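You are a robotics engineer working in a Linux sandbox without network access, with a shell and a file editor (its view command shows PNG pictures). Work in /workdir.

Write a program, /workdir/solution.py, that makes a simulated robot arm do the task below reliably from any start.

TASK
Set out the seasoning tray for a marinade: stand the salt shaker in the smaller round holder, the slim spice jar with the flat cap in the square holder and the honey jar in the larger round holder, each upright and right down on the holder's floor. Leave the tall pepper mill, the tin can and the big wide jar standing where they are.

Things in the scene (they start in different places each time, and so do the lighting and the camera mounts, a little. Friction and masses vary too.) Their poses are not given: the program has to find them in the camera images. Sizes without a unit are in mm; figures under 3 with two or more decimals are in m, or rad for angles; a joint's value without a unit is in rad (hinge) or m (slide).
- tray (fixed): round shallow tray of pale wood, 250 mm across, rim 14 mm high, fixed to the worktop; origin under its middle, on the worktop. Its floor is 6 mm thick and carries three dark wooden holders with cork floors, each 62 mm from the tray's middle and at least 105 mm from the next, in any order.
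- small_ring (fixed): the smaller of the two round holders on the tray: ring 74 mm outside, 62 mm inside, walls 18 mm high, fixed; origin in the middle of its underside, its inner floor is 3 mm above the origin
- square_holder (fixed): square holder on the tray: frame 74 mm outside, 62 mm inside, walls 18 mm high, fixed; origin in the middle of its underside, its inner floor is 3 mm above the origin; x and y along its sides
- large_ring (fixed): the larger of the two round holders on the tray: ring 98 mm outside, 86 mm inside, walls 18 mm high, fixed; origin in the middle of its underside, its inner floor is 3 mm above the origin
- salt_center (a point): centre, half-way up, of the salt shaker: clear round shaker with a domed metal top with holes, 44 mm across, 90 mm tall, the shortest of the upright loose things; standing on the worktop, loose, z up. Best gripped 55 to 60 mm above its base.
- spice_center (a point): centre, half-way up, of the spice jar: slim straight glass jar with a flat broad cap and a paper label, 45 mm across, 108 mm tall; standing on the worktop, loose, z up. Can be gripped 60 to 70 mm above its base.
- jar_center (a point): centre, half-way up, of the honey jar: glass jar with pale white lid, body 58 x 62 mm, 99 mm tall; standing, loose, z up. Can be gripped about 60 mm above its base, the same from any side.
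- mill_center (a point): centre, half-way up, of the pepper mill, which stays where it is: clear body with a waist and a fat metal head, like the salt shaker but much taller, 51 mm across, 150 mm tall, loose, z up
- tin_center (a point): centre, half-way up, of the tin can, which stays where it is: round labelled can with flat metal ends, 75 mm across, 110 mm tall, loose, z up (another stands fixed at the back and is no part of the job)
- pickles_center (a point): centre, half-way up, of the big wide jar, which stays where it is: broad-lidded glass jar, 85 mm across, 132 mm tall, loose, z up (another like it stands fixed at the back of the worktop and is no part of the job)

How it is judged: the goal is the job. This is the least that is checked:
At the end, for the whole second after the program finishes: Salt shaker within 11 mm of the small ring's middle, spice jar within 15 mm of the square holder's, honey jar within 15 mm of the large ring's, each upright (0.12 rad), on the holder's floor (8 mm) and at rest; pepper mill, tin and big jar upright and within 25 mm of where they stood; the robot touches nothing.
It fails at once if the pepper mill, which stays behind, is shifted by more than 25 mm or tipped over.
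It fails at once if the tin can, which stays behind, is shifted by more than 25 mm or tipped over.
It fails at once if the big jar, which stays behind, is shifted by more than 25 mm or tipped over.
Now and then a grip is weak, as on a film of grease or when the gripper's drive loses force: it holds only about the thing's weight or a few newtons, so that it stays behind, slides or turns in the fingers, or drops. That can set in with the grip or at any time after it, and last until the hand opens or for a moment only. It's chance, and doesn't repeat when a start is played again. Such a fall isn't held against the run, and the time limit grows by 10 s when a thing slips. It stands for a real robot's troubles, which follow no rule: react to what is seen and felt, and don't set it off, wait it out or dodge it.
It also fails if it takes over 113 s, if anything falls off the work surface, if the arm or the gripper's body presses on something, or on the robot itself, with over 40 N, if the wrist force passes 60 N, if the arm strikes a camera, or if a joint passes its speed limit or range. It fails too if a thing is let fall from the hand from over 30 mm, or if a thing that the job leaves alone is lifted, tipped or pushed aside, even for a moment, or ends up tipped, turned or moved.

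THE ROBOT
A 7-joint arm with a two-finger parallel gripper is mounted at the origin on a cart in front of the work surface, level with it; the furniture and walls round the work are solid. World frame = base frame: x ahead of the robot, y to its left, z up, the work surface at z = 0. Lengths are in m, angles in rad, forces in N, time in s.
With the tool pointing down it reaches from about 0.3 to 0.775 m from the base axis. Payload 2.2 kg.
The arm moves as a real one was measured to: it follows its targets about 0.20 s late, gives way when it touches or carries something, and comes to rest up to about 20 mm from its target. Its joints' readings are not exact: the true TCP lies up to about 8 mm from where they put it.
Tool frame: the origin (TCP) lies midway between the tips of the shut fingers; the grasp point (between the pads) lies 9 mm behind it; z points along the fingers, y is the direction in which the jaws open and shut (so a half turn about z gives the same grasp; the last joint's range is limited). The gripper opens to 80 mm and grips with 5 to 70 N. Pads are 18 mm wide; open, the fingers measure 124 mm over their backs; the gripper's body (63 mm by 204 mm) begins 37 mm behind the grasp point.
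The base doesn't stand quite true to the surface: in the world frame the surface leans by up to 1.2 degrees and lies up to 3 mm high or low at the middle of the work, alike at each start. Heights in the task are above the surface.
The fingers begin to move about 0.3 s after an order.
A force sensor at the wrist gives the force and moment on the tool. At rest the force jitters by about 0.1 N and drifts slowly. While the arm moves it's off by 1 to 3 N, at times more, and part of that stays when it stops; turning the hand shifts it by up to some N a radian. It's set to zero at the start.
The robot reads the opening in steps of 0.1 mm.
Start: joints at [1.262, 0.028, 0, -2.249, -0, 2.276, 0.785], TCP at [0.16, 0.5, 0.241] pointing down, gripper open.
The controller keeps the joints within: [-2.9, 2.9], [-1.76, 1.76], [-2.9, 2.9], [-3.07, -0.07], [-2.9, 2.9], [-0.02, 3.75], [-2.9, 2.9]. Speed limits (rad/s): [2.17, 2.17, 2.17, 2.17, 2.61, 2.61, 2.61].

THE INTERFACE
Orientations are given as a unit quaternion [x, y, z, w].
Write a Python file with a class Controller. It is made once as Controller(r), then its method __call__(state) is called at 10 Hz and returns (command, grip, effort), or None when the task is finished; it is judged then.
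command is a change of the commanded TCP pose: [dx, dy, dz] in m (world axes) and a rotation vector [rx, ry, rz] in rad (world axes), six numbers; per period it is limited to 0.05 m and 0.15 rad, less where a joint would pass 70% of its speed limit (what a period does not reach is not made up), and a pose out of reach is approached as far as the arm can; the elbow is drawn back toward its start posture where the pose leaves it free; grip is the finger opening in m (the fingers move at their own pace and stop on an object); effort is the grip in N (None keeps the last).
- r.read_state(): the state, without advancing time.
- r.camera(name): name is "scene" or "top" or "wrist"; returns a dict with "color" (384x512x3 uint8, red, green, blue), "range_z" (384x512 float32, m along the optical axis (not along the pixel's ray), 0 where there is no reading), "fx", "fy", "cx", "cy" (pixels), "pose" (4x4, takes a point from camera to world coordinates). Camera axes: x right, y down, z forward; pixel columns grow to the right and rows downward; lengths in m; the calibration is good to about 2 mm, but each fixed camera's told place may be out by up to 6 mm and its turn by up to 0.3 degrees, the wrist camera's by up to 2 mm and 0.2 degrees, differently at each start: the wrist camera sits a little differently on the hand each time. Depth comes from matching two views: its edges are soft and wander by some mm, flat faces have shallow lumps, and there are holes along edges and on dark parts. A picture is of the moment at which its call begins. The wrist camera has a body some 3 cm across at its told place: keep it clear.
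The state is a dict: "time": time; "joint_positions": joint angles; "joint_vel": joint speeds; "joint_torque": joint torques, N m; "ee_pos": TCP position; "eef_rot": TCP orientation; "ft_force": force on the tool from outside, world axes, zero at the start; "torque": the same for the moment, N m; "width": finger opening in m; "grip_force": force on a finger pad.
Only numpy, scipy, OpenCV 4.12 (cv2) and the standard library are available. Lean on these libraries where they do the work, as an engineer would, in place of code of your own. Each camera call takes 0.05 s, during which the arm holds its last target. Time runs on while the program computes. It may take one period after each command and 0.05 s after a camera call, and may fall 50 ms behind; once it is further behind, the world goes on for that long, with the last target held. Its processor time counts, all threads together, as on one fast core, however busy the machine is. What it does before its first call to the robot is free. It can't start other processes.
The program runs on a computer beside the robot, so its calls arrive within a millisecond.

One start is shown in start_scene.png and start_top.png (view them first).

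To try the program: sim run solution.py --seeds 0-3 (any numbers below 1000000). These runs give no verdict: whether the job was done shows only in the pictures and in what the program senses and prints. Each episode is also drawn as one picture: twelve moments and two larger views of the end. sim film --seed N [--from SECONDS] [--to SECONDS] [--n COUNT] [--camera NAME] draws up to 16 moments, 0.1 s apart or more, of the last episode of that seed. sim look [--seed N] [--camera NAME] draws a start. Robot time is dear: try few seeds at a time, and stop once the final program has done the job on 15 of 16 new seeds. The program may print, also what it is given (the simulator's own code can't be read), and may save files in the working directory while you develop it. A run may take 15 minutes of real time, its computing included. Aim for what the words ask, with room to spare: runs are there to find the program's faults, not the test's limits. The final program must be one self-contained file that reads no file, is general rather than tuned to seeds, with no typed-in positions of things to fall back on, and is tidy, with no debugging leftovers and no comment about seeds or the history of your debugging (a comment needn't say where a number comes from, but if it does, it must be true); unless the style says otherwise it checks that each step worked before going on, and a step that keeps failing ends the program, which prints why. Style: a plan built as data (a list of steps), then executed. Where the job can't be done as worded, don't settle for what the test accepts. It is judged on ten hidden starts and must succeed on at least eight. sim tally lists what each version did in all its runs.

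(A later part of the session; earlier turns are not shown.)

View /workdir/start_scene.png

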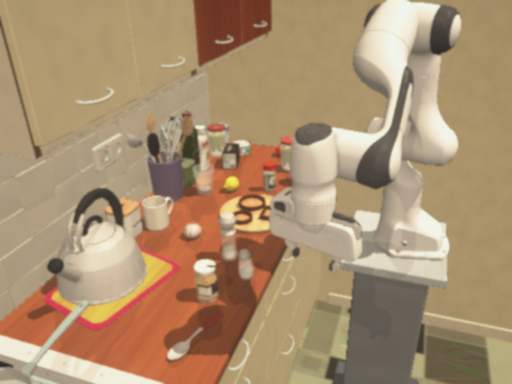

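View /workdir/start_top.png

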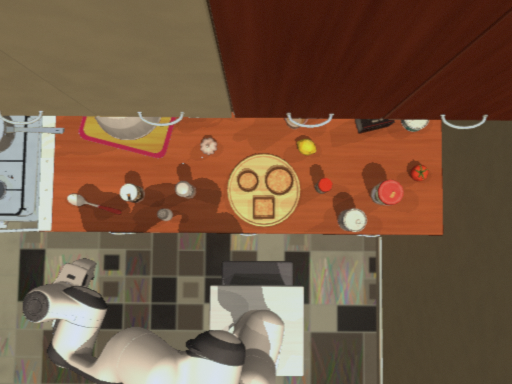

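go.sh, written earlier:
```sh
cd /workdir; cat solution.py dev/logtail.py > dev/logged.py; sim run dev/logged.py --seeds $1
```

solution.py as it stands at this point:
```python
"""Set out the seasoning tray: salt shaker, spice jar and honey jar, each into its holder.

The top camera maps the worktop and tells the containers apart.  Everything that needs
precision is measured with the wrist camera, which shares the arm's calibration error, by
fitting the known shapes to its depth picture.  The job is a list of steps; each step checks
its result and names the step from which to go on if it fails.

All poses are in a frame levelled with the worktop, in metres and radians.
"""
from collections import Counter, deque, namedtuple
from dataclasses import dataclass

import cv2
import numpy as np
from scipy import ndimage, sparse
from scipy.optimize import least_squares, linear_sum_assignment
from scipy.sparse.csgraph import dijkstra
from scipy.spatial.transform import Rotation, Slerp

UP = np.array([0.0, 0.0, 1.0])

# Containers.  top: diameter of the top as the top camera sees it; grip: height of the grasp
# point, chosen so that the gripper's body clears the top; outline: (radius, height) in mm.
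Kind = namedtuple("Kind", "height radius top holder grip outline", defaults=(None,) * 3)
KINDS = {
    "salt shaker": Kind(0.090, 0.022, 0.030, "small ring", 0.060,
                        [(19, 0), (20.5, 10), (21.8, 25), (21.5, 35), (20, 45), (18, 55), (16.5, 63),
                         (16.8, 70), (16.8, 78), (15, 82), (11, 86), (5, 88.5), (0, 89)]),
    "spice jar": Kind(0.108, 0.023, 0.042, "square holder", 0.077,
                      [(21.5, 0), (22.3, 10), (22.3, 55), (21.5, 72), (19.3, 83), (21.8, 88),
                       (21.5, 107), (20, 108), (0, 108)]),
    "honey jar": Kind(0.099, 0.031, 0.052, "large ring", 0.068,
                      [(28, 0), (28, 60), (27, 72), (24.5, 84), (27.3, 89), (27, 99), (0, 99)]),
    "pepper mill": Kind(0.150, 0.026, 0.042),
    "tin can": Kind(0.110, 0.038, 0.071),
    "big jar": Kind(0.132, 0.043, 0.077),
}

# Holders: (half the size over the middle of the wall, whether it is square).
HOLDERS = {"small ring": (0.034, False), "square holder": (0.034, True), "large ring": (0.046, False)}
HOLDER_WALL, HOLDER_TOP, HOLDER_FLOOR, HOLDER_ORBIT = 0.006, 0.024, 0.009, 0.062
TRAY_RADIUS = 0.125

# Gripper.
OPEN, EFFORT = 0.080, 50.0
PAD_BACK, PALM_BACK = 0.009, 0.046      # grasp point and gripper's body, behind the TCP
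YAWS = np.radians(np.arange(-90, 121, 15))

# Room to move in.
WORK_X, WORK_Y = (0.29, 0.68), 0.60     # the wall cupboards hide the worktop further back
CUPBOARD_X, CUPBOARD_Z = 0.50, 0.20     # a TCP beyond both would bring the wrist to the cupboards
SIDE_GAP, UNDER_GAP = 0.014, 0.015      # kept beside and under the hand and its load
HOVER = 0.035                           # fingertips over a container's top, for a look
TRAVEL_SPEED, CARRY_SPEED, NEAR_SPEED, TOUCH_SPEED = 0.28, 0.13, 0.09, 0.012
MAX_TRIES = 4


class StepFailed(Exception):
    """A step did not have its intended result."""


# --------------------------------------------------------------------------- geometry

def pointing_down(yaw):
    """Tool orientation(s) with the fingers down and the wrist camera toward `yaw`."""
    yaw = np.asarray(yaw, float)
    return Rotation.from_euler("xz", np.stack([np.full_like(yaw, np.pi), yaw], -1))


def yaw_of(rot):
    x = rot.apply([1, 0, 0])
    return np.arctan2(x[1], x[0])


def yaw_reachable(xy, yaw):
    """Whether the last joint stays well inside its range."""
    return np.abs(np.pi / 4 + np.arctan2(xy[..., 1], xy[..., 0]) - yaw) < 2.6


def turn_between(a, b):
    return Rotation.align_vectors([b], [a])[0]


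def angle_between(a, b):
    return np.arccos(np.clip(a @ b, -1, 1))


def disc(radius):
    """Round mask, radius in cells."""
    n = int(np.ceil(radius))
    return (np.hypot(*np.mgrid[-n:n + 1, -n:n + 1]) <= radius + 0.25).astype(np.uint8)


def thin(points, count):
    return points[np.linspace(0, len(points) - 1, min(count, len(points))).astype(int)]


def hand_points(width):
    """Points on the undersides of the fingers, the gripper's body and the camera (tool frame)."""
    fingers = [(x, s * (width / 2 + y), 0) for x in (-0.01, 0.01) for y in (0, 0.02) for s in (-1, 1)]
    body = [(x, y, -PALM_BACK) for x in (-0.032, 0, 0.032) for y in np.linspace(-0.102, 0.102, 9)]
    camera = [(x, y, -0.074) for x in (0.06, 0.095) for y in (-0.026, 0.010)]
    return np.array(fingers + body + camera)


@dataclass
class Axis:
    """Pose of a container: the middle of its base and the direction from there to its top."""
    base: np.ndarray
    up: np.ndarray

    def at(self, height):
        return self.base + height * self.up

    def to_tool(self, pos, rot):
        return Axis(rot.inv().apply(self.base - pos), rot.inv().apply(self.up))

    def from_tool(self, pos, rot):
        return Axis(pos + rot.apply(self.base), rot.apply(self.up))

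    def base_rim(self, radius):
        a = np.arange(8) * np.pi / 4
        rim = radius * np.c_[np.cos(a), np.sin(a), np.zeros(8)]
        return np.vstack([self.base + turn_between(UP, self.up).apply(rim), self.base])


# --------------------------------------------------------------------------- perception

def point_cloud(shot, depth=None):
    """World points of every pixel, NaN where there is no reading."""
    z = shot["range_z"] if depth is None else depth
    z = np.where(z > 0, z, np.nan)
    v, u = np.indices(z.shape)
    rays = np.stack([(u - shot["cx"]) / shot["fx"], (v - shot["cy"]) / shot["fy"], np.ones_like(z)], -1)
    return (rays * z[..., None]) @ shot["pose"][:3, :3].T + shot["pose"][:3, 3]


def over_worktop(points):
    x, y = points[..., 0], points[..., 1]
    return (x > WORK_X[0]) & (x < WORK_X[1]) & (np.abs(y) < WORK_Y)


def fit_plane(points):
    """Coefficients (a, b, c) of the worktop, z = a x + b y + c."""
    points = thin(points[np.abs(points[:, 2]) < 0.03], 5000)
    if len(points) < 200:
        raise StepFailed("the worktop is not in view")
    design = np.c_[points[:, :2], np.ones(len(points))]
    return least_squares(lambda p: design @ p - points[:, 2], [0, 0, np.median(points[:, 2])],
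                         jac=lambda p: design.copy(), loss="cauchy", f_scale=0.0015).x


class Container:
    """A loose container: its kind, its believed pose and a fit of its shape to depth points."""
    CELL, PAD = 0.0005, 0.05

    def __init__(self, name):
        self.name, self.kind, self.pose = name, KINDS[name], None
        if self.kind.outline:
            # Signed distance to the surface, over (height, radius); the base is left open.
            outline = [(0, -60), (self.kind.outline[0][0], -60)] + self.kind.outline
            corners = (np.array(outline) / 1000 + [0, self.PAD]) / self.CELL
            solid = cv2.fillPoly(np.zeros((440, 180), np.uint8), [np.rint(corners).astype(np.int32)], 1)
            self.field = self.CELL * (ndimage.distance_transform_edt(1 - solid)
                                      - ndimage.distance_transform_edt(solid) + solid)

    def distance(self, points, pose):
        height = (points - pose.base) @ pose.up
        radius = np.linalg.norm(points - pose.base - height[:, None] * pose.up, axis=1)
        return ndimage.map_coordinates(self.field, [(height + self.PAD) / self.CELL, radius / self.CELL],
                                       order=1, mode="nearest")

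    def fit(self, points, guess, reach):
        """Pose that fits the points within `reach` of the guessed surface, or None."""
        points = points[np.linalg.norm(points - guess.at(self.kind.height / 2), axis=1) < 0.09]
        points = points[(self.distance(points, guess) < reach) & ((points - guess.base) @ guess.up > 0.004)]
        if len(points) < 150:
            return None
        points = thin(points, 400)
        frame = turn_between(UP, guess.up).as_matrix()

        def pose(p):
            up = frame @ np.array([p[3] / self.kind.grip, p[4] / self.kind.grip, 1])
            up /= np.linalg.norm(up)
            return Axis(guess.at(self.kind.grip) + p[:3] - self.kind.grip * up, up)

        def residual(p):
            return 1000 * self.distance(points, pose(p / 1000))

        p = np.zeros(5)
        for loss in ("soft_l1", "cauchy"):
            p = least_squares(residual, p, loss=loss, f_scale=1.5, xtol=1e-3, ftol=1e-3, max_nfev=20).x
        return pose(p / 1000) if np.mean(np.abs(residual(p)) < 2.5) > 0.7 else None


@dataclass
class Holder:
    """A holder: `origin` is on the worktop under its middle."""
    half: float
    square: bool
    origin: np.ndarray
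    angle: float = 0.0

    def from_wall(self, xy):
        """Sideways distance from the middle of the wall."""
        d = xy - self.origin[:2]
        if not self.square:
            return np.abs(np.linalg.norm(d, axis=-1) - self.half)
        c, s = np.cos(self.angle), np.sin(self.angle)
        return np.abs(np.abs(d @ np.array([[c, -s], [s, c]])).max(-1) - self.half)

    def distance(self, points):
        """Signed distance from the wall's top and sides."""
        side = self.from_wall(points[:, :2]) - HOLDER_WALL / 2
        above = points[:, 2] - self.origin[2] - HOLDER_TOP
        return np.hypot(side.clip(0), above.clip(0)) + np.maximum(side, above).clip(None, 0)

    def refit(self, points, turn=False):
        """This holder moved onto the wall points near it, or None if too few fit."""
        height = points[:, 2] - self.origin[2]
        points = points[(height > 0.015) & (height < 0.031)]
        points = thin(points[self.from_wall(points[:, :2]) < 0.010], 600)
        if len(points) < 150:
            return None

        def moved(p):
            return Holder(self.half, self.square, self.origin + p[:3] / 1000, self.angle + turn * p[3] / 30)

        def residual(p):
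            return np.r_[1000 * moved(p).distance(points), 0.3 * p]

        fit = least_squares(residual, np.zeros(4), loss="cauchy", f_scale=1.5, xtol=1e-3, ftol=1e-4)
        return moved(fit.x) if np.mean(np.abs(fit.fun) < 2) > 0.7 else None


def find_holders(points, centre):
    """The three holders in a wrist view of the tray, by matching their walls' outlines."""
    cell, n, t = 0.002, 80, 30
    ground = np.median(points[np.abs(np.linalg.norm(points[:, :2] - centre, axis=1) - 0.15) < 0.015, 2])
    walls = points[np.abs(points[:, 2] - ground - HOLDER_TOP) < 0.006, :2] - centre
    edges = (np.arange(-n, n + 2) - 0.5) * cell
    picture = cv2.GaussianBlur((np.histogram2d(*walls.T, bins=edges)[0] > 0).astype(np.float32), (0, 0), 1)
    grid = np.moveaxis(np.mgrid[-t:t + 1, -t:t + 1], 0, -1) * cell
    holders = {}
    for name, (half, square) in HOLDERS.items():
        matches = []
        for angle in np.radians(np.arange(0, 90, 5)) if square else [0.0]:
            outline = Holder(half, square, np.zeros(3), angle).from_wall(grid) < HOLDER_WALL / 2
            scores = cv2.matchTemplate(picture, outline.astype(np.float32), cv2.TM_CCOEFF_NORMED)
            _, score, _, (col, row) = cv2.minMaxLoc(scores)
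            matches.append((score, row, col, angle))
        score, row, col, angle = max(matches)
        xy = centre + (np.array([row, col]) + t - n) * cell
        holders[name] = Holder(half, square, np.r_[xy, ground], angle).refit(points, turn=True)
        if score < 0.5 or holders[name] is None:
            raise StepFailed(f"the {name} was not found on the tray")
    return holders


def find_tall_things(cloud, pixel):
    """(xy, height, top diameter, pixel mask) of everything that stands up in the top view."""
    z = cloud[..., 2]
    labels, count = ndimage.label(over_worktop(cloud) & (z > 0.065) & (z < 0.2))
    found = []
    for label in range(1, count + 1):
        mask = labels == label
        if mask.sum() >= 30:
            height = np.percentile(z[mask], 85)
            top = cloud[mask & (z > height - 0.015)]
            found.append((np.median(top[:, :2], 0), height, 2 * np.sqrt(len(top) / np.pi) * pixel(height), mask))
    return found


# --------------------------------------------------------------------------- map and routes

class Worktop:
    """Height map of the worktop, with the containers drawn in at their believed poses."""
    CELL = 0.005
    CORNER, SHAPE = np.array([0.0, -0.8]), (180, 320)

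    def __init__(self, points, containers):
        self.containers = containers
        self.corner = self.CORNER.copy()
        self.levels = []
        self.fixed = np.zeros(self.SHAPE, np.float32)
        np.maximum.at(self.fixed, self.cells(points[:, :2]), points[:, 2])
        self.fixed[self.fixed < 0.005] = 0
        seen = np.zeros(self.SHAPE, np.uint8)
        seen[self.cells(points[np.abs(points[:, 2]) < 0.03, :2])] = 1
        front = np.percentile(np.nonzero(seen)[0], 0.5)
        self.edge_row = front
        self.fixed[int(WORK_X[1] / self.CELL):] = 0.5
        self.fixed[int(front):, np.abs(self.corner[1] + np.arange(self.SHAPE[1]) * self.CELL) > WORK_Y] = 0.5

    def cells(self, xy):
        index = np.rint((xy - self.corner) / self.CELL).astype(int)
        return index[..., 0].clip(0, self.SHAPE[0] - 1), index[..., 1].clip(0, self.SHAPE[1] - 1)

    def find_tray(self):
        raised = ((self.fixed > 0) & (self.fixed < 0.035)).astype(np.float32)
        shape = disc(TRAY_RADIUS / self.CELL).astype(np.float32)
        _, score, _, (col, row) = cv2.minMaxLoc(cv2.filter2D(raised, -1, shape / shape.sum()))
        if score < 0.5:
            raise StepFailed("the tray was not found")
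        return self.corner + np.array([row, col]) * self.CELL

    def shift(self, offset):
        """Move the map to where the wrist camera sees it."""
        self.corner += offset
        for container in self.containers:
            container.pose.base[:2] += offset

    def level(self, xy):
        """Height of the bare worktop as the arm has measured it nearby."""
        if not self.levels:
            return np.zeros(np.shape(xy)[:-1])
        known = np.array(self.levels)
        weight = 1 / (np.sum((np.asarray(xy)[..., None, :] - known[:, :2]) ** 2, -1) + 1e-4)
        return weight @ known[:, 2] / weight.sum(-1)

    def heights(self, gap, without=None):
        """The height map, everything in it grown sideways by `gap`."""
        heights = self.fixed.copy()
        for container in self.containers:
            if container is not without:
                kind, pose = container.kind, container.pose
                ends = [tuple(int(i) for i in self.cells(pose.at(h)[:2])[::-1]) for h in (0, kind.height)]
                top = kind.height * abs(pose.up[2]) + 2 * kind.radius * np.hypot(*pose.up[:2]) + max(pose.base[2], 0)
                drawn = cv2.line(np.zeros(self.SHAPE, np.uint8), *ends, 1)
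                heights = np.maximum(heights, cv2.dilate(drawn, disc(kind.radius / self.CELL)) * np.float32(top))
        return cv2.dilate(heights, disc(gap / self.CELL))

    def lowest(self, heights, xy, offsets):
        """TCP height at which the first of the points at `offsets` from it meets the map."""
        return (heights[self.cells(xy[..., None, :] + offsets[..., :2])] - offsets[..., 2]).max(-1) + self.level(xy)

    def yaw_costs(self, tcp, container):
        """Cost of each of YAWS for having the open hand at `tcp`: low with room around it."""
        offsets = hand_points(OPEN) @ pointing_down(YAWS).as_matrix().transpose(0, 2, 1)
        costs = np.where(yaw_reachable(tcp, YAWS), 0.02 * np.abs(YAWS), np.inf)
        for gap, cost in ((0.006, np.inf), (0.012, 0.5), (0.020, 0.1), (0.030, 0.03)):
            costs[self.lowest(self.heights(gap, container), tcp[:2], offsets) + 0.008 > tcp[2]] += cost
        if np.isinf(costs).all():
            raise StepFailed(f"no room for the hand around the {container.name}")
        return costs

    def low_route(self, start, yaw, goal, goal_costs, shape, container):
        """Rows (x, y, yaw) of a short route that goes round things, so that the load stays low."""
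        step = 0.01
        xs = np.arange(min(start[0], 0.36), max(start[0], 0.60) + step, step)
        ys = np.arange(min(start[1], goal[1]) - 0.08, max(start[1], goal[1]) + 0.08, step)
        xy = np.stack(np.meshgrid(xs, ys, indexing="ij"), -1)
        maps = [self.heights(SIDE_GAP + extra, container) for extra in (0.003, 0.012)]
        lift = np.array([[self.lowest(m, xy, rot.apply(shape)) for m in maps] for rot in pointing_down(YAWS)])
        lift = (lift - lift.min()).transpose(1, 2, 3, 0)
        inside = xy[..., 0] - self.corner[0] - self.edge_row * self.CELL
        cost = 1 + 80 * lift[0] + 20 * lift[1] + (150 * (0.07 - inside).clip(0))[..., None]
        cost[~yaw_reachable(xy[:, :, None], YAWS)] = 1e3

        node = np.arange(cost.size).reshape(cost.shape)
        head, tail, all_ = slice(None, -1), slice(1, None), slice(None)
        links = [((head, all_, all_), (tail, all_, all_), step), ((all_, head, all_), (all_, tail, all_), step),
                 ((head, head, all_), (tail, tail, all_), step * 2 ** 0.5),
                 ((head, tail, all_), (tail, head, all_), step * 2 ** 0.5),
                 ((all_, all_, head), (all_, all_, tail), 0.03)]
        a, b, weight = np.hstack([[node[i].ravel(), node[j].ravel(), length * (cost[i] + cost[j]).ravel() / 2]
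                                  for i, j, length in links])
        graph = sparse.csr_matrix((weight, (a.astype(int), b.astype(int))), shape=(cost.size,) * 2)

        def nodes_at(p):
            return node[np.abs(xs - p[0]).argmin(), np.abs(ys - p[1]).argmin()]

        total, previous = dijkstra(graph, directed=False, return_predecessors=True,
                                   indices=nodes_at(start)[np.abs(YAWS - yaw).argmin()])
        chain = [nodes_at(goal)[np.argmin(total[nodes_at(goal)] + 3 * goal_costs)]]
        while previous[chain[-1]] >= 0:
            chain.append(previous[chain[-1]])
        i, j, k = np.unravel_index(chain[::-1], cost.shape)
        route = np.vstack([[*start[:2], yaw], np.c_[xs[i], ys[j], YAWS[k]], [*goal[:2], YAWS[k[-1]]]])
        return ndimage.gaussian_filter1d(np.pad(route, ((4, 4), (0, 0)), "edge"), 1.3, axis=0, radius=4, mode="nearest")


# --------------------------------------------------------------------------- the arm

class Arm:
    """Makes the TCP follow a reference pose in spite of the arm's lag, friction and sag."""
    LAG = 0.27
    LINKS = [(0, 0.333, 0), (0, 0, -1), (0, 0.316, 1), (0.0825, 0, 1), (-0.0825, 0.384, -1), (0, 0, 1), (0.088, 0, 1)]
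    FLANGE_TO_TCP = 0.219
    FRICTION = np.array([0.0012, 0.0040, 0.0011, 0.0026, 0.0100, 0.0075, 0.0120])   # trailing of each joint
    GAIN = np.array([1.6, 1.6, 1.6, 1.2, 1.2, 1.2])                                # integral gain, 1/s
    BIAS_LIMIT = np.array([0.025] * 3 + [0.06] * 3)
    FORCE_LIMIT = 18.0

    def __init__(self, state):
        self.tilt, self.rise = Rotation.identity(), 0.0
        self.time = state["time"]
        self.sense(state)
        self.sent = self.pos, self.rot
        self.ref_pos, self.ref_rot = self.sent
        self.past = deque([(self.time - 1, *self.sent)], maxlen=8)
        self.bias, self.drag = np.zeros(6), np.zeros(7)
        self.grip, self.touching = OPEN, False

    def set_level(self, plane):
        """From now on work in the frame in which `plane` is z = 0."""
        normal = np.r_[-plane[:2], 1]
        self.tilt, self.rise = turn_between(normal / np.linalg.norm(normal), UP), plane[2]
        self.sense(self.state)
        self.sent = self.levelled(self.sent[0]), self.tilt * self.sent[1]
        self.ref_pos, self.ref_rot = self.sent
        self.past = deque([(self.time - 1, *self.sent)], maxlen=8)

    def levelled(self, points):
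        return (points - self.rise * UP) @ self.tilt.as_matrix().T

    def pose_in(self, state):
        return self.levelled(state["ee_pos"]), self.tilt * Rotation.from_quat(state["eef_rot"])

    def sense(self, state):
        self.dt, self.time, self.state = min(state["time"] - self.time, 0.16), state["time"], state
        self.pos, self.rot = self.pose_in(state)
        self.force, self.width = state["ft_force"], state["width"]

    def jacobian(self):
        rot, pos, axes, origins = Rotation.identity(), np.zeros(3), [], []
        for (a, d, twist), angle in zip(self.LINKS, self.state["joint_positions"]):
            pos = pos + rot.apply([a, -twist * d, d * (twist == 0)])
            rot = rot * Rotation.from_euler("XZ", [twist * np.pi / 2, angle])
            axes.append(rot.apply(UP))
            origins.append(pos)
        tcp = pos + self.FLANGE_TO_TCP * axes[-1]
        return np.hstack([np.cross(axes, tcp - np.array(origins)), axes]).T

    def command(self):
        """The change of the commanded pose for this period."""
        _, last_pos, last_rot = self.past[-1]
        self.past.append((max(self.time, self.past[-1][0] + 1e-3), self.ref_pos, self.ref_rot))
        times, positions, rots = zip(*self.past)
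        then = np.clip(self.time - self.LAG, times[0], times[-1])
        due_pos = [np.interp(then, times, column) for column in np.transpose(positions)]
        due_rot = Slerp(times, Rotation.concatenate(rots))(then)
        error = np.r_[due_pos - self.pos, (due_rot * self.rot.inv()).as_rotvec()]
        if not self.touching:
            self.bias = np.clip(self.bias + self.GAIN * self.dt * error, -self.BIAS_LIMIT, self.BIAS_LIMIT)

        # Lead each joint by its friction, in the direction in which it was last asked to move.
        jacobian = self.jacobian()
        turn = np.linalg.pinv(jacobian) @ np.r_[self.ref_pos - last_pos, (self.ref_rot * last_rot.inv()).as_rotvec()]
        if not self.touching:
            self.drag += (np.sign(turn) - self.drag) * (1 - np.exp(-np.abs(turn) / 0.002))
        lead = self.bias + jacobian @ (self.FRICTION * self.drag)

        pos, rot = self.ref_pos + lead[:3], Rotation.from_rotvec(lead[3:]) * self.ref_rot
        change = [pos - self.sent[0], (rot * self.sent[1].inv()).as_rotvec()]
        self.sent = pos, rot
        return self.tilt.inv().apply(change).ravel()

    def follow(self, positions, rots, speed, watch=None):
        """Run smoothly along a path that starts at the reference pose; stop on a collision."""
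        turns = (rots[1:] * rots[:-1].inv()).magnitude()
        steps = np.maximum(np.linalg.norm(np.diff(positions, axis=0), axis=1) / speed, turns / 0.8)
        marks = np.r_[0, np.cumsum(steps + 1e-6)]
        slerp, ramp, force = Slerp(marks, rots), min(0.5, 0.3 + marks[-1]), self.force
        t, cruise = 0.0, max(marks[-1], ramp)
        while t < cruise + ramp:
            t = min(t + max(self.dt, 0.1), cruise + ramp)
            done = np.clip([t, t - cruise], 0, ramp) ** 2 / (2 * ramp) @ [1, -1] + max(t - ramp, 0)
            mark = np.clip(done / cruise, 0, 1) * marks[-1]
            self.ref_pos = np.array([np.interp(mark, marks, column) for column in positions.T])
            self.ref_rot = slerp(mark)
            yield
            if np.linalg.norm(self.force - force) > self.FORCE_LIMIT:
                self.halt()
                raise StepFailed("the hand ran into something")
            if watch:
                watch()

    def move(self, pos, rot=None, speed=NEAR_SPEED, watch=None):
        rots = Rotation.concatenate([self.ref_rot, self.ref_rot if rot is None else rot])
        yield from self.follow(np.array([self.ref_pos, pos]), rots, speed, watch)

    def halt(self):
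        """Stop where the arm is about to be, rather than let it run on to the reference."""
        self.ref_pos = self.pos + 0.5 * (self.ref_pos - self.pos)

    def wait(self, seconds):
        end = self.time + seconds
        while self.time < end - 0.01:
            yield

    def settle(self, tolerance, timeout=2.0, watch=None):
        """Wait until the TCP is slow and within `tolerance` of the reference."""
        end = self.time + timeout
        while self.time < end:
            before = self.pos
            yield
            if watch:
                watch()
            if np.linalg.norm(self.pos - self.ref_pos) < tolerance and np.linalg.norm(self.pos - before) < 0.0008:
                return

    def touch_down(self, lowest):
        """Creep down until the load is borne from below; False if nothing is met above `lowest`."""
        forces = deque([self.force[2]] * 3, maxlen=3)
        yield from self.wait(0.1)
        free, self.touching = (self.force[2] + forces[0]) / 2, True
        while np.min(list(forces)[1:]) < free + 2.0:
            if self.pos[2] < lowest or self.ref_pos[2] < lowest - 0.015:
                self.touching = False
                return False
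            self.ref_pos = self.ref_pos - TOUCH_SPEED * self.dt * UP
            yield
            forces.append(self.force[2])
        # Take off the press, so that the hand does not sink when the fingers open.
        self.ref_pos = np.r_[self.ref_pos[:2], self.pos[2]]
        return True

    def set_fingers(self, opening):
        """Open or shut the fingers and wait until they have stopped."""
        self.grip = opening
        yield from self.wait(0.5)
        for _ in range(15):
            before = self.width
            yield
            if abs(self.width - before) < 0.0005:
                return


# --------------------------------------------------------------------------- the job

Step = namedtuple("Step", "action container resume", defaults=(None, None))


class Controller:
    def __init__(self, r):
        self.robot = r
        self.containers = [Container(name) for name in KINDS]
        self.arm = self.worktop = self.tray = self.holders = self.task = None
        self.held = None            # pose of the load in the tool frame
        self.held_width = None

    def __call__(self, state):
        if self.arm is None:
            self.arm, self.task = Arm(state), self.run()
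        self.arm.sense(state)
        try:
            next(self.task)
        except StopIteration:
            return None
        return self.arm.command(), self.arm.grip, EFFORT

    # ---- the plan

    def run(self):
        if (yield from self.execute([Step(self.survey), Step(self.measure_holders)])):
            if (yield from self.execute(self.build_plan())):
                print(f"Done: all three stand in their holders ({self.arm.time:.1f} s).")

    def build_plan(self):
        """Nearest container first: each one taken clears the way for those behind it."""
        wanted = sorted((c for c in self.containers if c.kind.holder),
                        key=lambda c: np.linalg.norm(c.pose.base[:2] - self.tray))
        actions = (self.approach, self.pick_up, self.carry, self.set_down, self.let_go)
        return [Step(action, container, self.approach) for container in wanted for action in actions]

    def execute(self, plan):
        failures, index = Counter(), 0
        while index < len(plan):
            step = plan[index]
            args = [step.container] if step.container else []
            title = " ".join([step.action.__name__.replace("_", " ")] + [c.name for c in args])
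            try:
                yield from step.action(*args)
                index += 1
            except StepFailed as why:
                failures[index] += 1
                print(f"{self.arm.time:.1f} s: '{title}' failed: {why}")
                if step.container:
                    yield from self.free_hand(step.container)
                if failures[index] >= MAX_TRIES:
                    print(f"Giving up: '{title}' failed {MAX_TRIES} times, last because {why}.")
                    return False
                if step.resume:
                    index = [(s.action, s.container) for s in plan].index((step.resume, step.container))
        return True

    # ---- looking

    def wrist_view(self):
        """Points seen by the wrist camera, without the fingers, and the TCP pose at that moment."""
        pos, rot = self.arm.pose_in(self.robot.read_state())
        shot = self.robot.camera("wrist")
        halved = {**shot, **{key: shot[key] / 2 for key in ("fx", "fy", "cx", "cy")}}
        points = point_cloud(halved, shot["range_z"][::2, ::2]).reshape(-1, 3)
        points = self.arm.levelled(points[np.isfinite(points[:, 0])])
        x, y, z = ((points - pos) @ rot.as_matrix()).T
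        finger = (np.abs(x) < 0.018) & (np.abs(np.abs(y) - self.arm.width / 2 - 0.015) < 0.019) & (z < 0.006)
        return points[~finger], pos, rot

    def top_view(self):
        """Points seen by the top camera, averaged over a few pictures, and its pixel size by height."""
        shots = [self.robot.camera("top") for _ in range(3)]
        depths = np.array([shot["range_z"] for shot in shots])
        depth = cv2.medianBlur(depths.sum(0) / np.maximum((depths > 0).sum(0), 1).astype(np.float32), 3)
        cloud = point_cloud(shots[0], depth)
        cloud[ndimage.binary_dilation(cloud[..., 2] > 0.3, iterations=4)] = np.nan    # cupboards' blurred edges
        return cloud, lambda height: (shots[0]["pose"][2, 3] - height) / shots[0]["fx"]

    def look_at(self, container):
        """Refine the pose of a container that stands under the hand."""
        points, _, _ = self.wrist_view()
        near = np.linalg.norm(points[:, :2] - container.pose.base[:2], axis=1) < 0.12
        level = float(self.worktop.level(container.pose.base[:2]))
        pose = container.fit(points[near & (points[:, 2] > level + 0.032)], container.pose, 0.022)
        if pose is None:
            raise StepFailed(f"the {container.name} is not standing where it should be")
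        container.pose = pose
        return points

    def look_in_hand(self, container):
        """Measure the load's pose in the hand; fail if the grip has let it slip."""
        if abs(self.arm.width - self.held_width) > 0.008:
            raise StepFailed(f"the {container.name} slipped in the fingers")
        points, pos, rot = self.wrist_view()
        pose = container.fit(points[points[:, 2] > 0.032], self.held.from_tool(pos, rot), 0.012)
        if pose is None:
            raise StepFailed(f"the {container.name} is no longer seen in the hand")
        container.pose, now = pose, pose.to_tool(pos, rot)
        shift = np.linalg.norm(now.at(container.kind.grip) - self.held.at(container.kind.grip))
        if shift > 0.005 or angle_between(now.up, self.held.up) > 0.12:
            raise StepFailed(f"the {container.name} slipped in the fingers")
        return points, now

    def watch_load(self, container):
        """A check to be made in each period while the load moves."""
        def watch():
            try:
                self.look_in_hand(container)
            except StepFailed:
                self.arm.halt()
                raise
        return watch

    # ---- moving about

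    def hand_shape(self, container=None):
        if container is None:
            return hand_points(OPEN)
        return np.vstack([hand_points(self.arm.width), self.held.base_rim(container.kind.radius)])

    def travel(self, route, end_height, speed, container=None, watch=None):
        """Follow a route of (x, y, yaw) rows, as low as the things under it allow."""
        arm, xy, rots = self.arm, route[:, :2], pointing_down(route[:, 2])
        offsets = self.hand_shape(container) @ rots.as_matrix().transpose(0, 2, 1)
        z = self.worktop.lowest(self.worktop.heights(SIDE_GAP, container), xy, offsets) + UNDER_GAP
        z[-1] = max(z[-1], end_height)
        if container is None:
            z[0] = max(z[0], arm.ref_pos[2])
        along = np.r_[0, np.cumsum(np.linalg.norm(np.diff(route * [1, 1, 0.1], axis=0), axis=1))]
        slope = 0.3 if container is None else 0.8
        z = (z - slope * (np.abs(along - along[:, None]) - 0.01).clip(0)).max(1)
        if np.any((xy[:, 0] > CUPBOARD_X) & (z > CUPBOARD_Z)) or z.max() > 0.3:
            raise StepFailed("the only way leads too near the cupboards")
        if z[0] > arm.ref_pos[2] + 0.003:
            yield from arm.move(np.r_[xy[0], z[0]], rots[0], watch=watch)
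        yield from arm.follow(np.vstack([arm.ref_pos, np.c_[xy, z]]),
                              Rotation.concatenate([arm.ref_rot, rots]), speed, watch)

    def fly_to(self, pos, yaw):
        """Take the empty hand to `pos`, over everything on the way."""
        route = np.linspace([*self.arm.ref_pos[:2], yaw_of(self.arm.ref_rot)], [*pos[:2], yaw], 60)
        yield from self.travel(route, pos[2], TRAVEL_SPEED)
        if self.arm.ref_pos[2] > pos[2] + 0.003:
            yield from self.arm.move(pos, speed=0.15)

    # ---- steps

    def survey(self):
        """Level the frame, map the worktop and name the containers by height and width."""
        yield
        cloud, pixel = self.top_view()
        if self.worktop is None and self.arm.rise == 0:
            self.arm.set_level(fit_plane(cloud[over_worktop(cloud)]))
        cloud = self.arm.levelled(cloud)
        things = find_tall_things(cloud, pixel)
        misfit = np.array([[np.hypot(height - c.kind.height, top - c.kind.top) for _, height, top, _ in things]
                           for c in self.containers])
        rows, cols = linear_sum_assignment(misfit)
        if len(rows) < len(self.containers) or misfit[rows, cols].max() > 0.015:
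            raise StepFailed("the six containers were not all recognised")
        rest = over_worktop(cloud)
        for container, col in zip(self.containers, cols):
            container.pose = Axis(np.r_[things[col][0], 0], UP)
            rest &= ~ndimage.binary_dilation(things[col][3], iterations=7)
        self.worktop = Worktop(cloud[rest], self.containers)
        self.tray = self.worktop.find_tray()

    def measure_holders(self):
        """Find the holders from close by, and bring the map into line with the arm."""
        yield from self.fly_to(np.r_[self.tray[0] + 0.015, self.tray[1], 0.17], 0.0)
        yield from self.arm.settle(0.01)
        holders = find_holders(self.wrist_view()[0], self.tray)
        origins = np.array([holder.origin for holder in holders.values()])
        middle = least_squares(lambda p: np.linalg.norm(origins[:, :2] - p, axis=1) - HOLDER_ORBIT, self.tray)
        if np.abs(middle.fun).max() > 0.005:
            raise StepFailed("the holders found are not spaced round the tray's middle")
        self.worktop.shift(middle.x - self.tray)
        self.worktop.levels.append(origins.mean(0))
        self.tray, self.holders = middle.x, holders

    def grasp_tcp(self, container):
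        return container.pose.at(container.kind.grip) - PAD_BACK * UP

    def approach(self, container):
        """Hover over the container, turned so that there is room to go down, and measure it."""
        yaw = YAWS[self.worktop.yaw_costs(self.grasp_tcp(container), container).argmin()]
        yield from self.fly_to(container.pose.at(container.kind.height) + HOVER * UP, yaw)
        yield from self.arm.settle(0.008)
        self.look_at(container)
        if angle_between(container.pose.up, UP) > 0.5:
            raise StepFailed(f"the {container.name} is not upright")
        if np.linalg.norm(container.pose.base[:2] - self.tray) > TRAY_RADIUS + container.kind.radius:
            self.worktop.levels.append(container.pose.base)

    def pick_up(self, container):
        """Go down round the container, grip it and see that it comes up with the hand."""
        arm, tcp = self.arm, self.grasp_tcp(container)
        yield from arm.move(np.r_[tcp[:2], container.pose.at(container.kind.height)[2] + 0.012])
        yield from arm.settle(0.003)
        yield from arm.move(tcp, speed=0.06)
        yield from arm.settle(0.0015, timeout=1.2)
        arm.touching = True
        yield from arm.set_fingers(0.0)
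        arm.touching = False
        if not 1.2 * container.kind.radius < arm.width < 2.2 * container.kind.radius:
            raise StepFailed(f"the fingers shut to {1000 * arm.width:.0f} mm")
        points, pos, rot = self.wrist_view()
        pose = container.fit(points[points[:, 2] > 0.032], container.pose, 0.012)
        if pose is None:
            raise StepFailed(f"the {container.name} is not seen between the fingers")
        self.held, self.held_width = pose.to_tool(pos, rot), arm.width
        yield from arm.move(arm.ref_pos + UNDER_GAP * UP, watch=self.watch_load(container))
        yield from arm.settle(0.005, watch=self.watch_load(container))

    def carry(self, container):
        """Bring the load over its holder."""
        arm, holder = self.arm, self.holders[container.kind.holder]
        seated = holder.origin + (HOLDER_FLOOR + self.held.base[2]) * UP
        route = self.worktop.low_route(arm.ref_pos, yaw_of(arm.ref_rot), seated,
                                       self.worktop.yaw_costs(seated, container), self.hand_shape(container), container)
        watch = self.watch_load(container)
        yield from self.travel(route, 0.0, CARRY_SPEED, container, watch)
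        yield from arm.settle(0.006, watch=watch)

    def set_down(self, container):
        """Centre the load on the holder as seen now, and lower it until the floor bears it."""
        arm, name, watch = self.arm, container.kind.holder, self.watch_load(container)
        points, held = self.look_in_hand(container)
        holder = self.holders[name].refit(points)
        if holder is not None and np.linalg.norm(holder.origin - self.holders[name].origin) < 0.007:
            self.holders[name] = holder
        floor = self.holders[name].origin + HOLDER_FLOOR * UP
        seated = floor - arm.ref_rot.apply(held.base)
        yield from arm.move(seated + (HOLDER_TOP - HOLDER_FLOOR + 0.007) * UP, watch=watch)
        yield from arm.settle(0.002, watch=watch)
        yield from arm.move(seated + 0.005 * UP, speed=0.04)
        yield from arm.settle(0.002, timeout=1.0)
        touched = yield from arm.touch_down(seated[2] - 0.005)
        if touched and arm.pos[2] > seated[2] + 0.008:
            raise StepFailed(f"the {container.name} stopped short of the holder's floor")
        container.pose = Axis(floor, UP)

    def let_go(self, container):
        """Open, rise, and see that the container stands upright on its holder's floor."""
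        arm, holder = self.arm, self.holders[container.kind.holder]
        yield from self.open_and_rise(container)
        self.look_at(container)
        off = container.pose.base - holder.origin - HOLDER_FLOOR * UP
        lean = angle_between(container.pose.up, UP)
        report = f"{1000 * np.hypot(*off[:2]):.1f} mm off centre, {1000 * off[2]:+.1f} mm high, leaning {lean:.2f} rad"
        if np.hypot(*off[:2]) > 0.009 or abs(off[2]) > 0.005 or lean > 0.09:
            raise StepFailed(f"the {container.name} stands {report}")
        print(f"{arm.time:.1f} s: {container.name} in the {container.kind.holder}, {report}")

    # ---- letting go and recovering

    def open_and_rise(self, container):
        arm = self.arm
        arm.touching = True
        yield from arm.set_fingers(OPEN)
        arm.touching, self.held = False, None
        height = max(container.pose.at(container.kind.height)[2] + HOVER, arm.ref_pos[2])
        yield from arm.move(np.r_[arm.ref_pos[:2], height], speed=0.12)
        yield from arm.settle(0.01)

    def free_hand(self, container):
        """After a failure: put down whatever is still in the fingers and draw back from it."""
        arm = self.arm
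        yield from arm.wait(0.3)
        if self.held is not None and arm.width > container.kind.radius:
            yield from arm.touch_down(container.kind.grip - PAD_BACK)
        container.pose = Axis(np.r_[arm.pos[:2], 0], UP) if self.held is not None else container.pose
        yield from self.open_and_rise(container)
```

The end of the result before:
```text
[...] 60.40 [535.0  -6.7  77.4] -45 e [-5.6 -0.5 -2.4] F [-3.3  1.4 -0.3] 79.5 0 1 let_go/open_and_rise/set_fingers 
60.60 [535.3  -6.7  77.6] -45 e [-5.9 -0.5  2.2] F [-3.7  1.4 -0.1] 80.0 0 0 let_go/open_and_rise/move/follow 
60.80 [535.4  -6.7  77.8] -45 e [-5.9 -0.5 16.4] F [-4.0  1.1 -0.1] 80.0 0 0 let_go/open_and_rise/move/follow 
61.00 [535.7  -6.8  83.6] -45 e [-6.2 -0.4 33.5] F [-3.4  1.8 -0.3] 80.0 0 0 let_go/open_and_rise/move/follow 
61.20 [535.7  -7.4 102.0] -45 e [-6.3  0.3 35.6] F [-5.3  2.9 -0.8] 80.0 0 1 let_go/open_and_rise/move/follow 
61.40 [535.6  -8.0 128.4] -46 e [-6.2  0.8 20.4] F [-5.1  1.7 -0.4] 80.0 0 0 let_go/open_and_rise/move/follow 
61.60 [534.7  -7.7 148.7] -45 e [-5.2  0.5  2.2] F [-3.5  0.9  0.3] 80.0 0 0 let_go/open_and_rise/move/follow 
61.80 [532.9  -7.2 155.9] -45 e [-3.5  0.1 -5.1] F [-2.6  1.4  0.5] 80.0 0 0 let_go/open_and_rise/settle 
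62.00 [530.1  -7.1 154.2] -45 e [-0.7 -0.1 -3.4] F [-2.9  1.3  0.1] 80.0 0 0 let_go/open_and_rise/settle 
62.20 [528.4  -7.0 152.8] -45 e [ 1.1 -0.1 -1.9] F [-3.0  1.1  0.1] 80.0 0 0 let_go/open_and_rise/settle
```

```bash
cd /workdir; python3 - <<'E'
s=open('/workdir/solution.py').read()
s=s.replace("""            self.bias = np.clip(self.bias + self.GAIN * self.dt * error, -self.BIAS_LIMIT, self.BIAS_LIMIT)
""","""            trust = 0.25 + 0.75 * np.exp(-np.linalg.norm(self.ref_pos - due_pos) / 0.015)   # the lag is not exact
            self.bias = np.clip(self.bias + trust * self.GAIN * self.dt * error, -self.BIAS_LIMIT, self.BIAS_LIMIT)
""")
s=s.replace("self.ref_pos = np.r_[self.ref_pos[:2], self.pos[2]]","self.ref_pos = np.r_[self.ref_pos[:2], self.pos[2] - 0.002]").replace("# Take off the press,","# Take off most of the press,")
s=s.replace("lean > 0.09","lean > 0.11")
open('/workdir/solution.py','w').write(s)
E
time sh dev/go.sh 2-9
```

```text
seed 2: ran (65.65 s, 0.05 s of it while the program computed)
  peaks (forces smoothed over 0.04 s; joint_speed as a share of its limit): {'wrist_N': 5.04, 'joint_speed': 0.37}
  printed:
    21.1 s: honey jar in the large ring, 3.7 mm off centre, -0.1 mm high, leaning 0.02 rad
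    40.6 s: spice jar in the square holder, 2.2 mm off centre, +0.0 mm high, leaning 0.02 rad
    64.2 s: salt shaker in the small ring, 2.3 mm off centre, +0.8 mm high, leaning 0.06 rad
    Done: all three stand in their holders (64.2 s).
    tag 7062
seed 3: ran (70.56 s, 0.06 s of it while the program computed)
  peaks (forces smoothed over 0.04 s; joint_speed as a share of its limit): {'wrist_N': 6.15, 'joint_speed': 0.4}
  printed:
    21.9 s: salt shaker in the small ring, 2.5 mm off centre, +1.0 mm high, leaning 0.06 rad
    46.8 s: honey jar in the large ring, 4.0 mm off centre, +0.1 mm high, leaning 0.02 rad
    69.2 s: spice jar in the square holder, 2.7 mm off centre, -0.0 mm high, leaning 0.03 rad
    Done: all three stand in their holders (69.2 s).
    tag 9341
seed 4: ran (57.45 s)
  peaks (forces smoothed over 0.04 s; joint_speed as a share of its limit): {'wrist_N': 4.49, 'joint_speed': 0.38}
  printed:
    20.6 s: salt shaker in the small ring, 2.0 mm off centre, +0.8 mm high, leaning 0.05 rad
    36.4 s: honey jar in the large ring, 1.8 mm off centre, -0.4 mm high, leaning 0.02 rad
    56.1 s: spice jar in the square holder, 2.2 mm off centre, -0.2 mm high, leaning 0.03 rad
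    Done: all three stand in their holders (56.1 s).
    tag 4826
seed 5: ran (63.6 s)
  peaks (forces smoothed over 0.04 s; joint_speed as a share of its limit): {'wrist_N': 4.91, 'joint_speed': 0.37}
  printed:
    23.3 s: honey jar in the large ring, 3.2 mm off centre, -0.3 mm high, leaning 0.02 rad
    42.6 s: spice jar in the square holder, 2.9 mm off centre, -0.3 mm high, leaning 0.01 rad
    62.2 s: salt shaker in the small ring, 1.8 mm off centre, +0.8 mm high, leaning 0.06 rad
    Done: all three stand in their holders (62.2 s).
    tag 0334
seed 6: ran (76.2 s)
  peaks (forces smoothed over 0.04 s; joint_speed as a share of its limit): {'wrist_N': 3.84, 'joint_speed': 0.33}
  printed:
    20.9 s: spice jar in the square holder, 1.9 mm off centre, -0.1 mm high, leaning 0.01 rad
    29.2 s: 'carry honey jar' failed: the only way leads too near the cupboards
    42.2 s: 'carry honey jar' failed: the only way leads too near the cupboards
    55.9 s: 'carry honey jar' failed: the only way leads too near the cupboards
    69.7 s: 'carry honey jar' failed: the only way leads too near the cupboards
    Giving up: 'carry honey jar' failed 4 times, last because the only way leads too near the cupboards.
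    tag 8180
seed 7: ran (62.35 s)
  peaks (forces smoothed over 0.04 s; joint_speed as a share of its limit): {'wrist_N': 5.32, 'joint_speed': 0.5}
  printed:
    20.8 s: spice jar in the square holder, 2.0 mm off centre, -0.1 mm high, leaning 0.01 rad
    40.5 s: salt shaker in the small ring, 1.9 mm off centre, +1.2 mm high, leaning 0.06 rad
    61.0 s: honey jar in the large ring, 4.9 mm off centre, +0.1 mm high, leaning 0.01 rad
    Done: all three stand in their holders (61.0 s).
    tag 6127
seed 8: ran (67.0 s)
  peaks (forces smoothed over 0.04 s; joint_speed as a share of its limit): {'wrist_N': 5.58, 'joint_speed': 0.38}
  printed:
    22.8 s: spice jar in the square holder, 2.4 mm off centre, -0.2 mm high, leaning 0.03 rad
    46.2 s: salt shaker in the small ring, 2.3 mm off centre, +1.4 mm high, leaning 0.07 rad
    65.7 s: honey jar in the large ring, 3.8 mm off centre, -0.1 mm high, leaning 0.02 rad
    Done: all three stand in their holders (65.7 s).
    tag 8692
seed 9: ran (67.0 s)
  peaks (forces smoothed over 0.04 s; joint_speed as a share of its limit): {'wrist_N': 4.7, 'joint_speed': 0.47}
  printed:
    24.6 s: spice jar in the square holder, 3.5 mm off centre, -0.3 mm high, leaning 0.01 rad
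    43.1 s: honey jar in the large ring, 3.5 mm off centre, +0.2 mm high, leaning 0.02 rad
    65.7 s: salt shaker in the small ring, 2.3 mm off centre, +1.0 mm high, leaning 0.05 rad
    Done: all three stand in their holders (65.7 s).
    tag 6229
seed 2 drawn, picture: /workdir/pics/film_18_2.png
seed 3 drawn, picture: /workdir/pics/film_18_3.png
seed 4 drawn, picture: /workdir/pics/film_18_4.png
seed 5 drawn, picture: /workdir/pics/film_18_5.png
seed 6 drawn, picture: /workdir/pics/film_18_6.png
seed 7 drawn, picture: /workdir/pics/film_18_7.png
seed 8 drawn, picture: /workdir/pics/film_18_8.png
seed 9 drawn, picture: /workdir/pics/film_18_9.png
8 run

real	6m40.352s
user	0m0.041s
sys	0m0.007s
```

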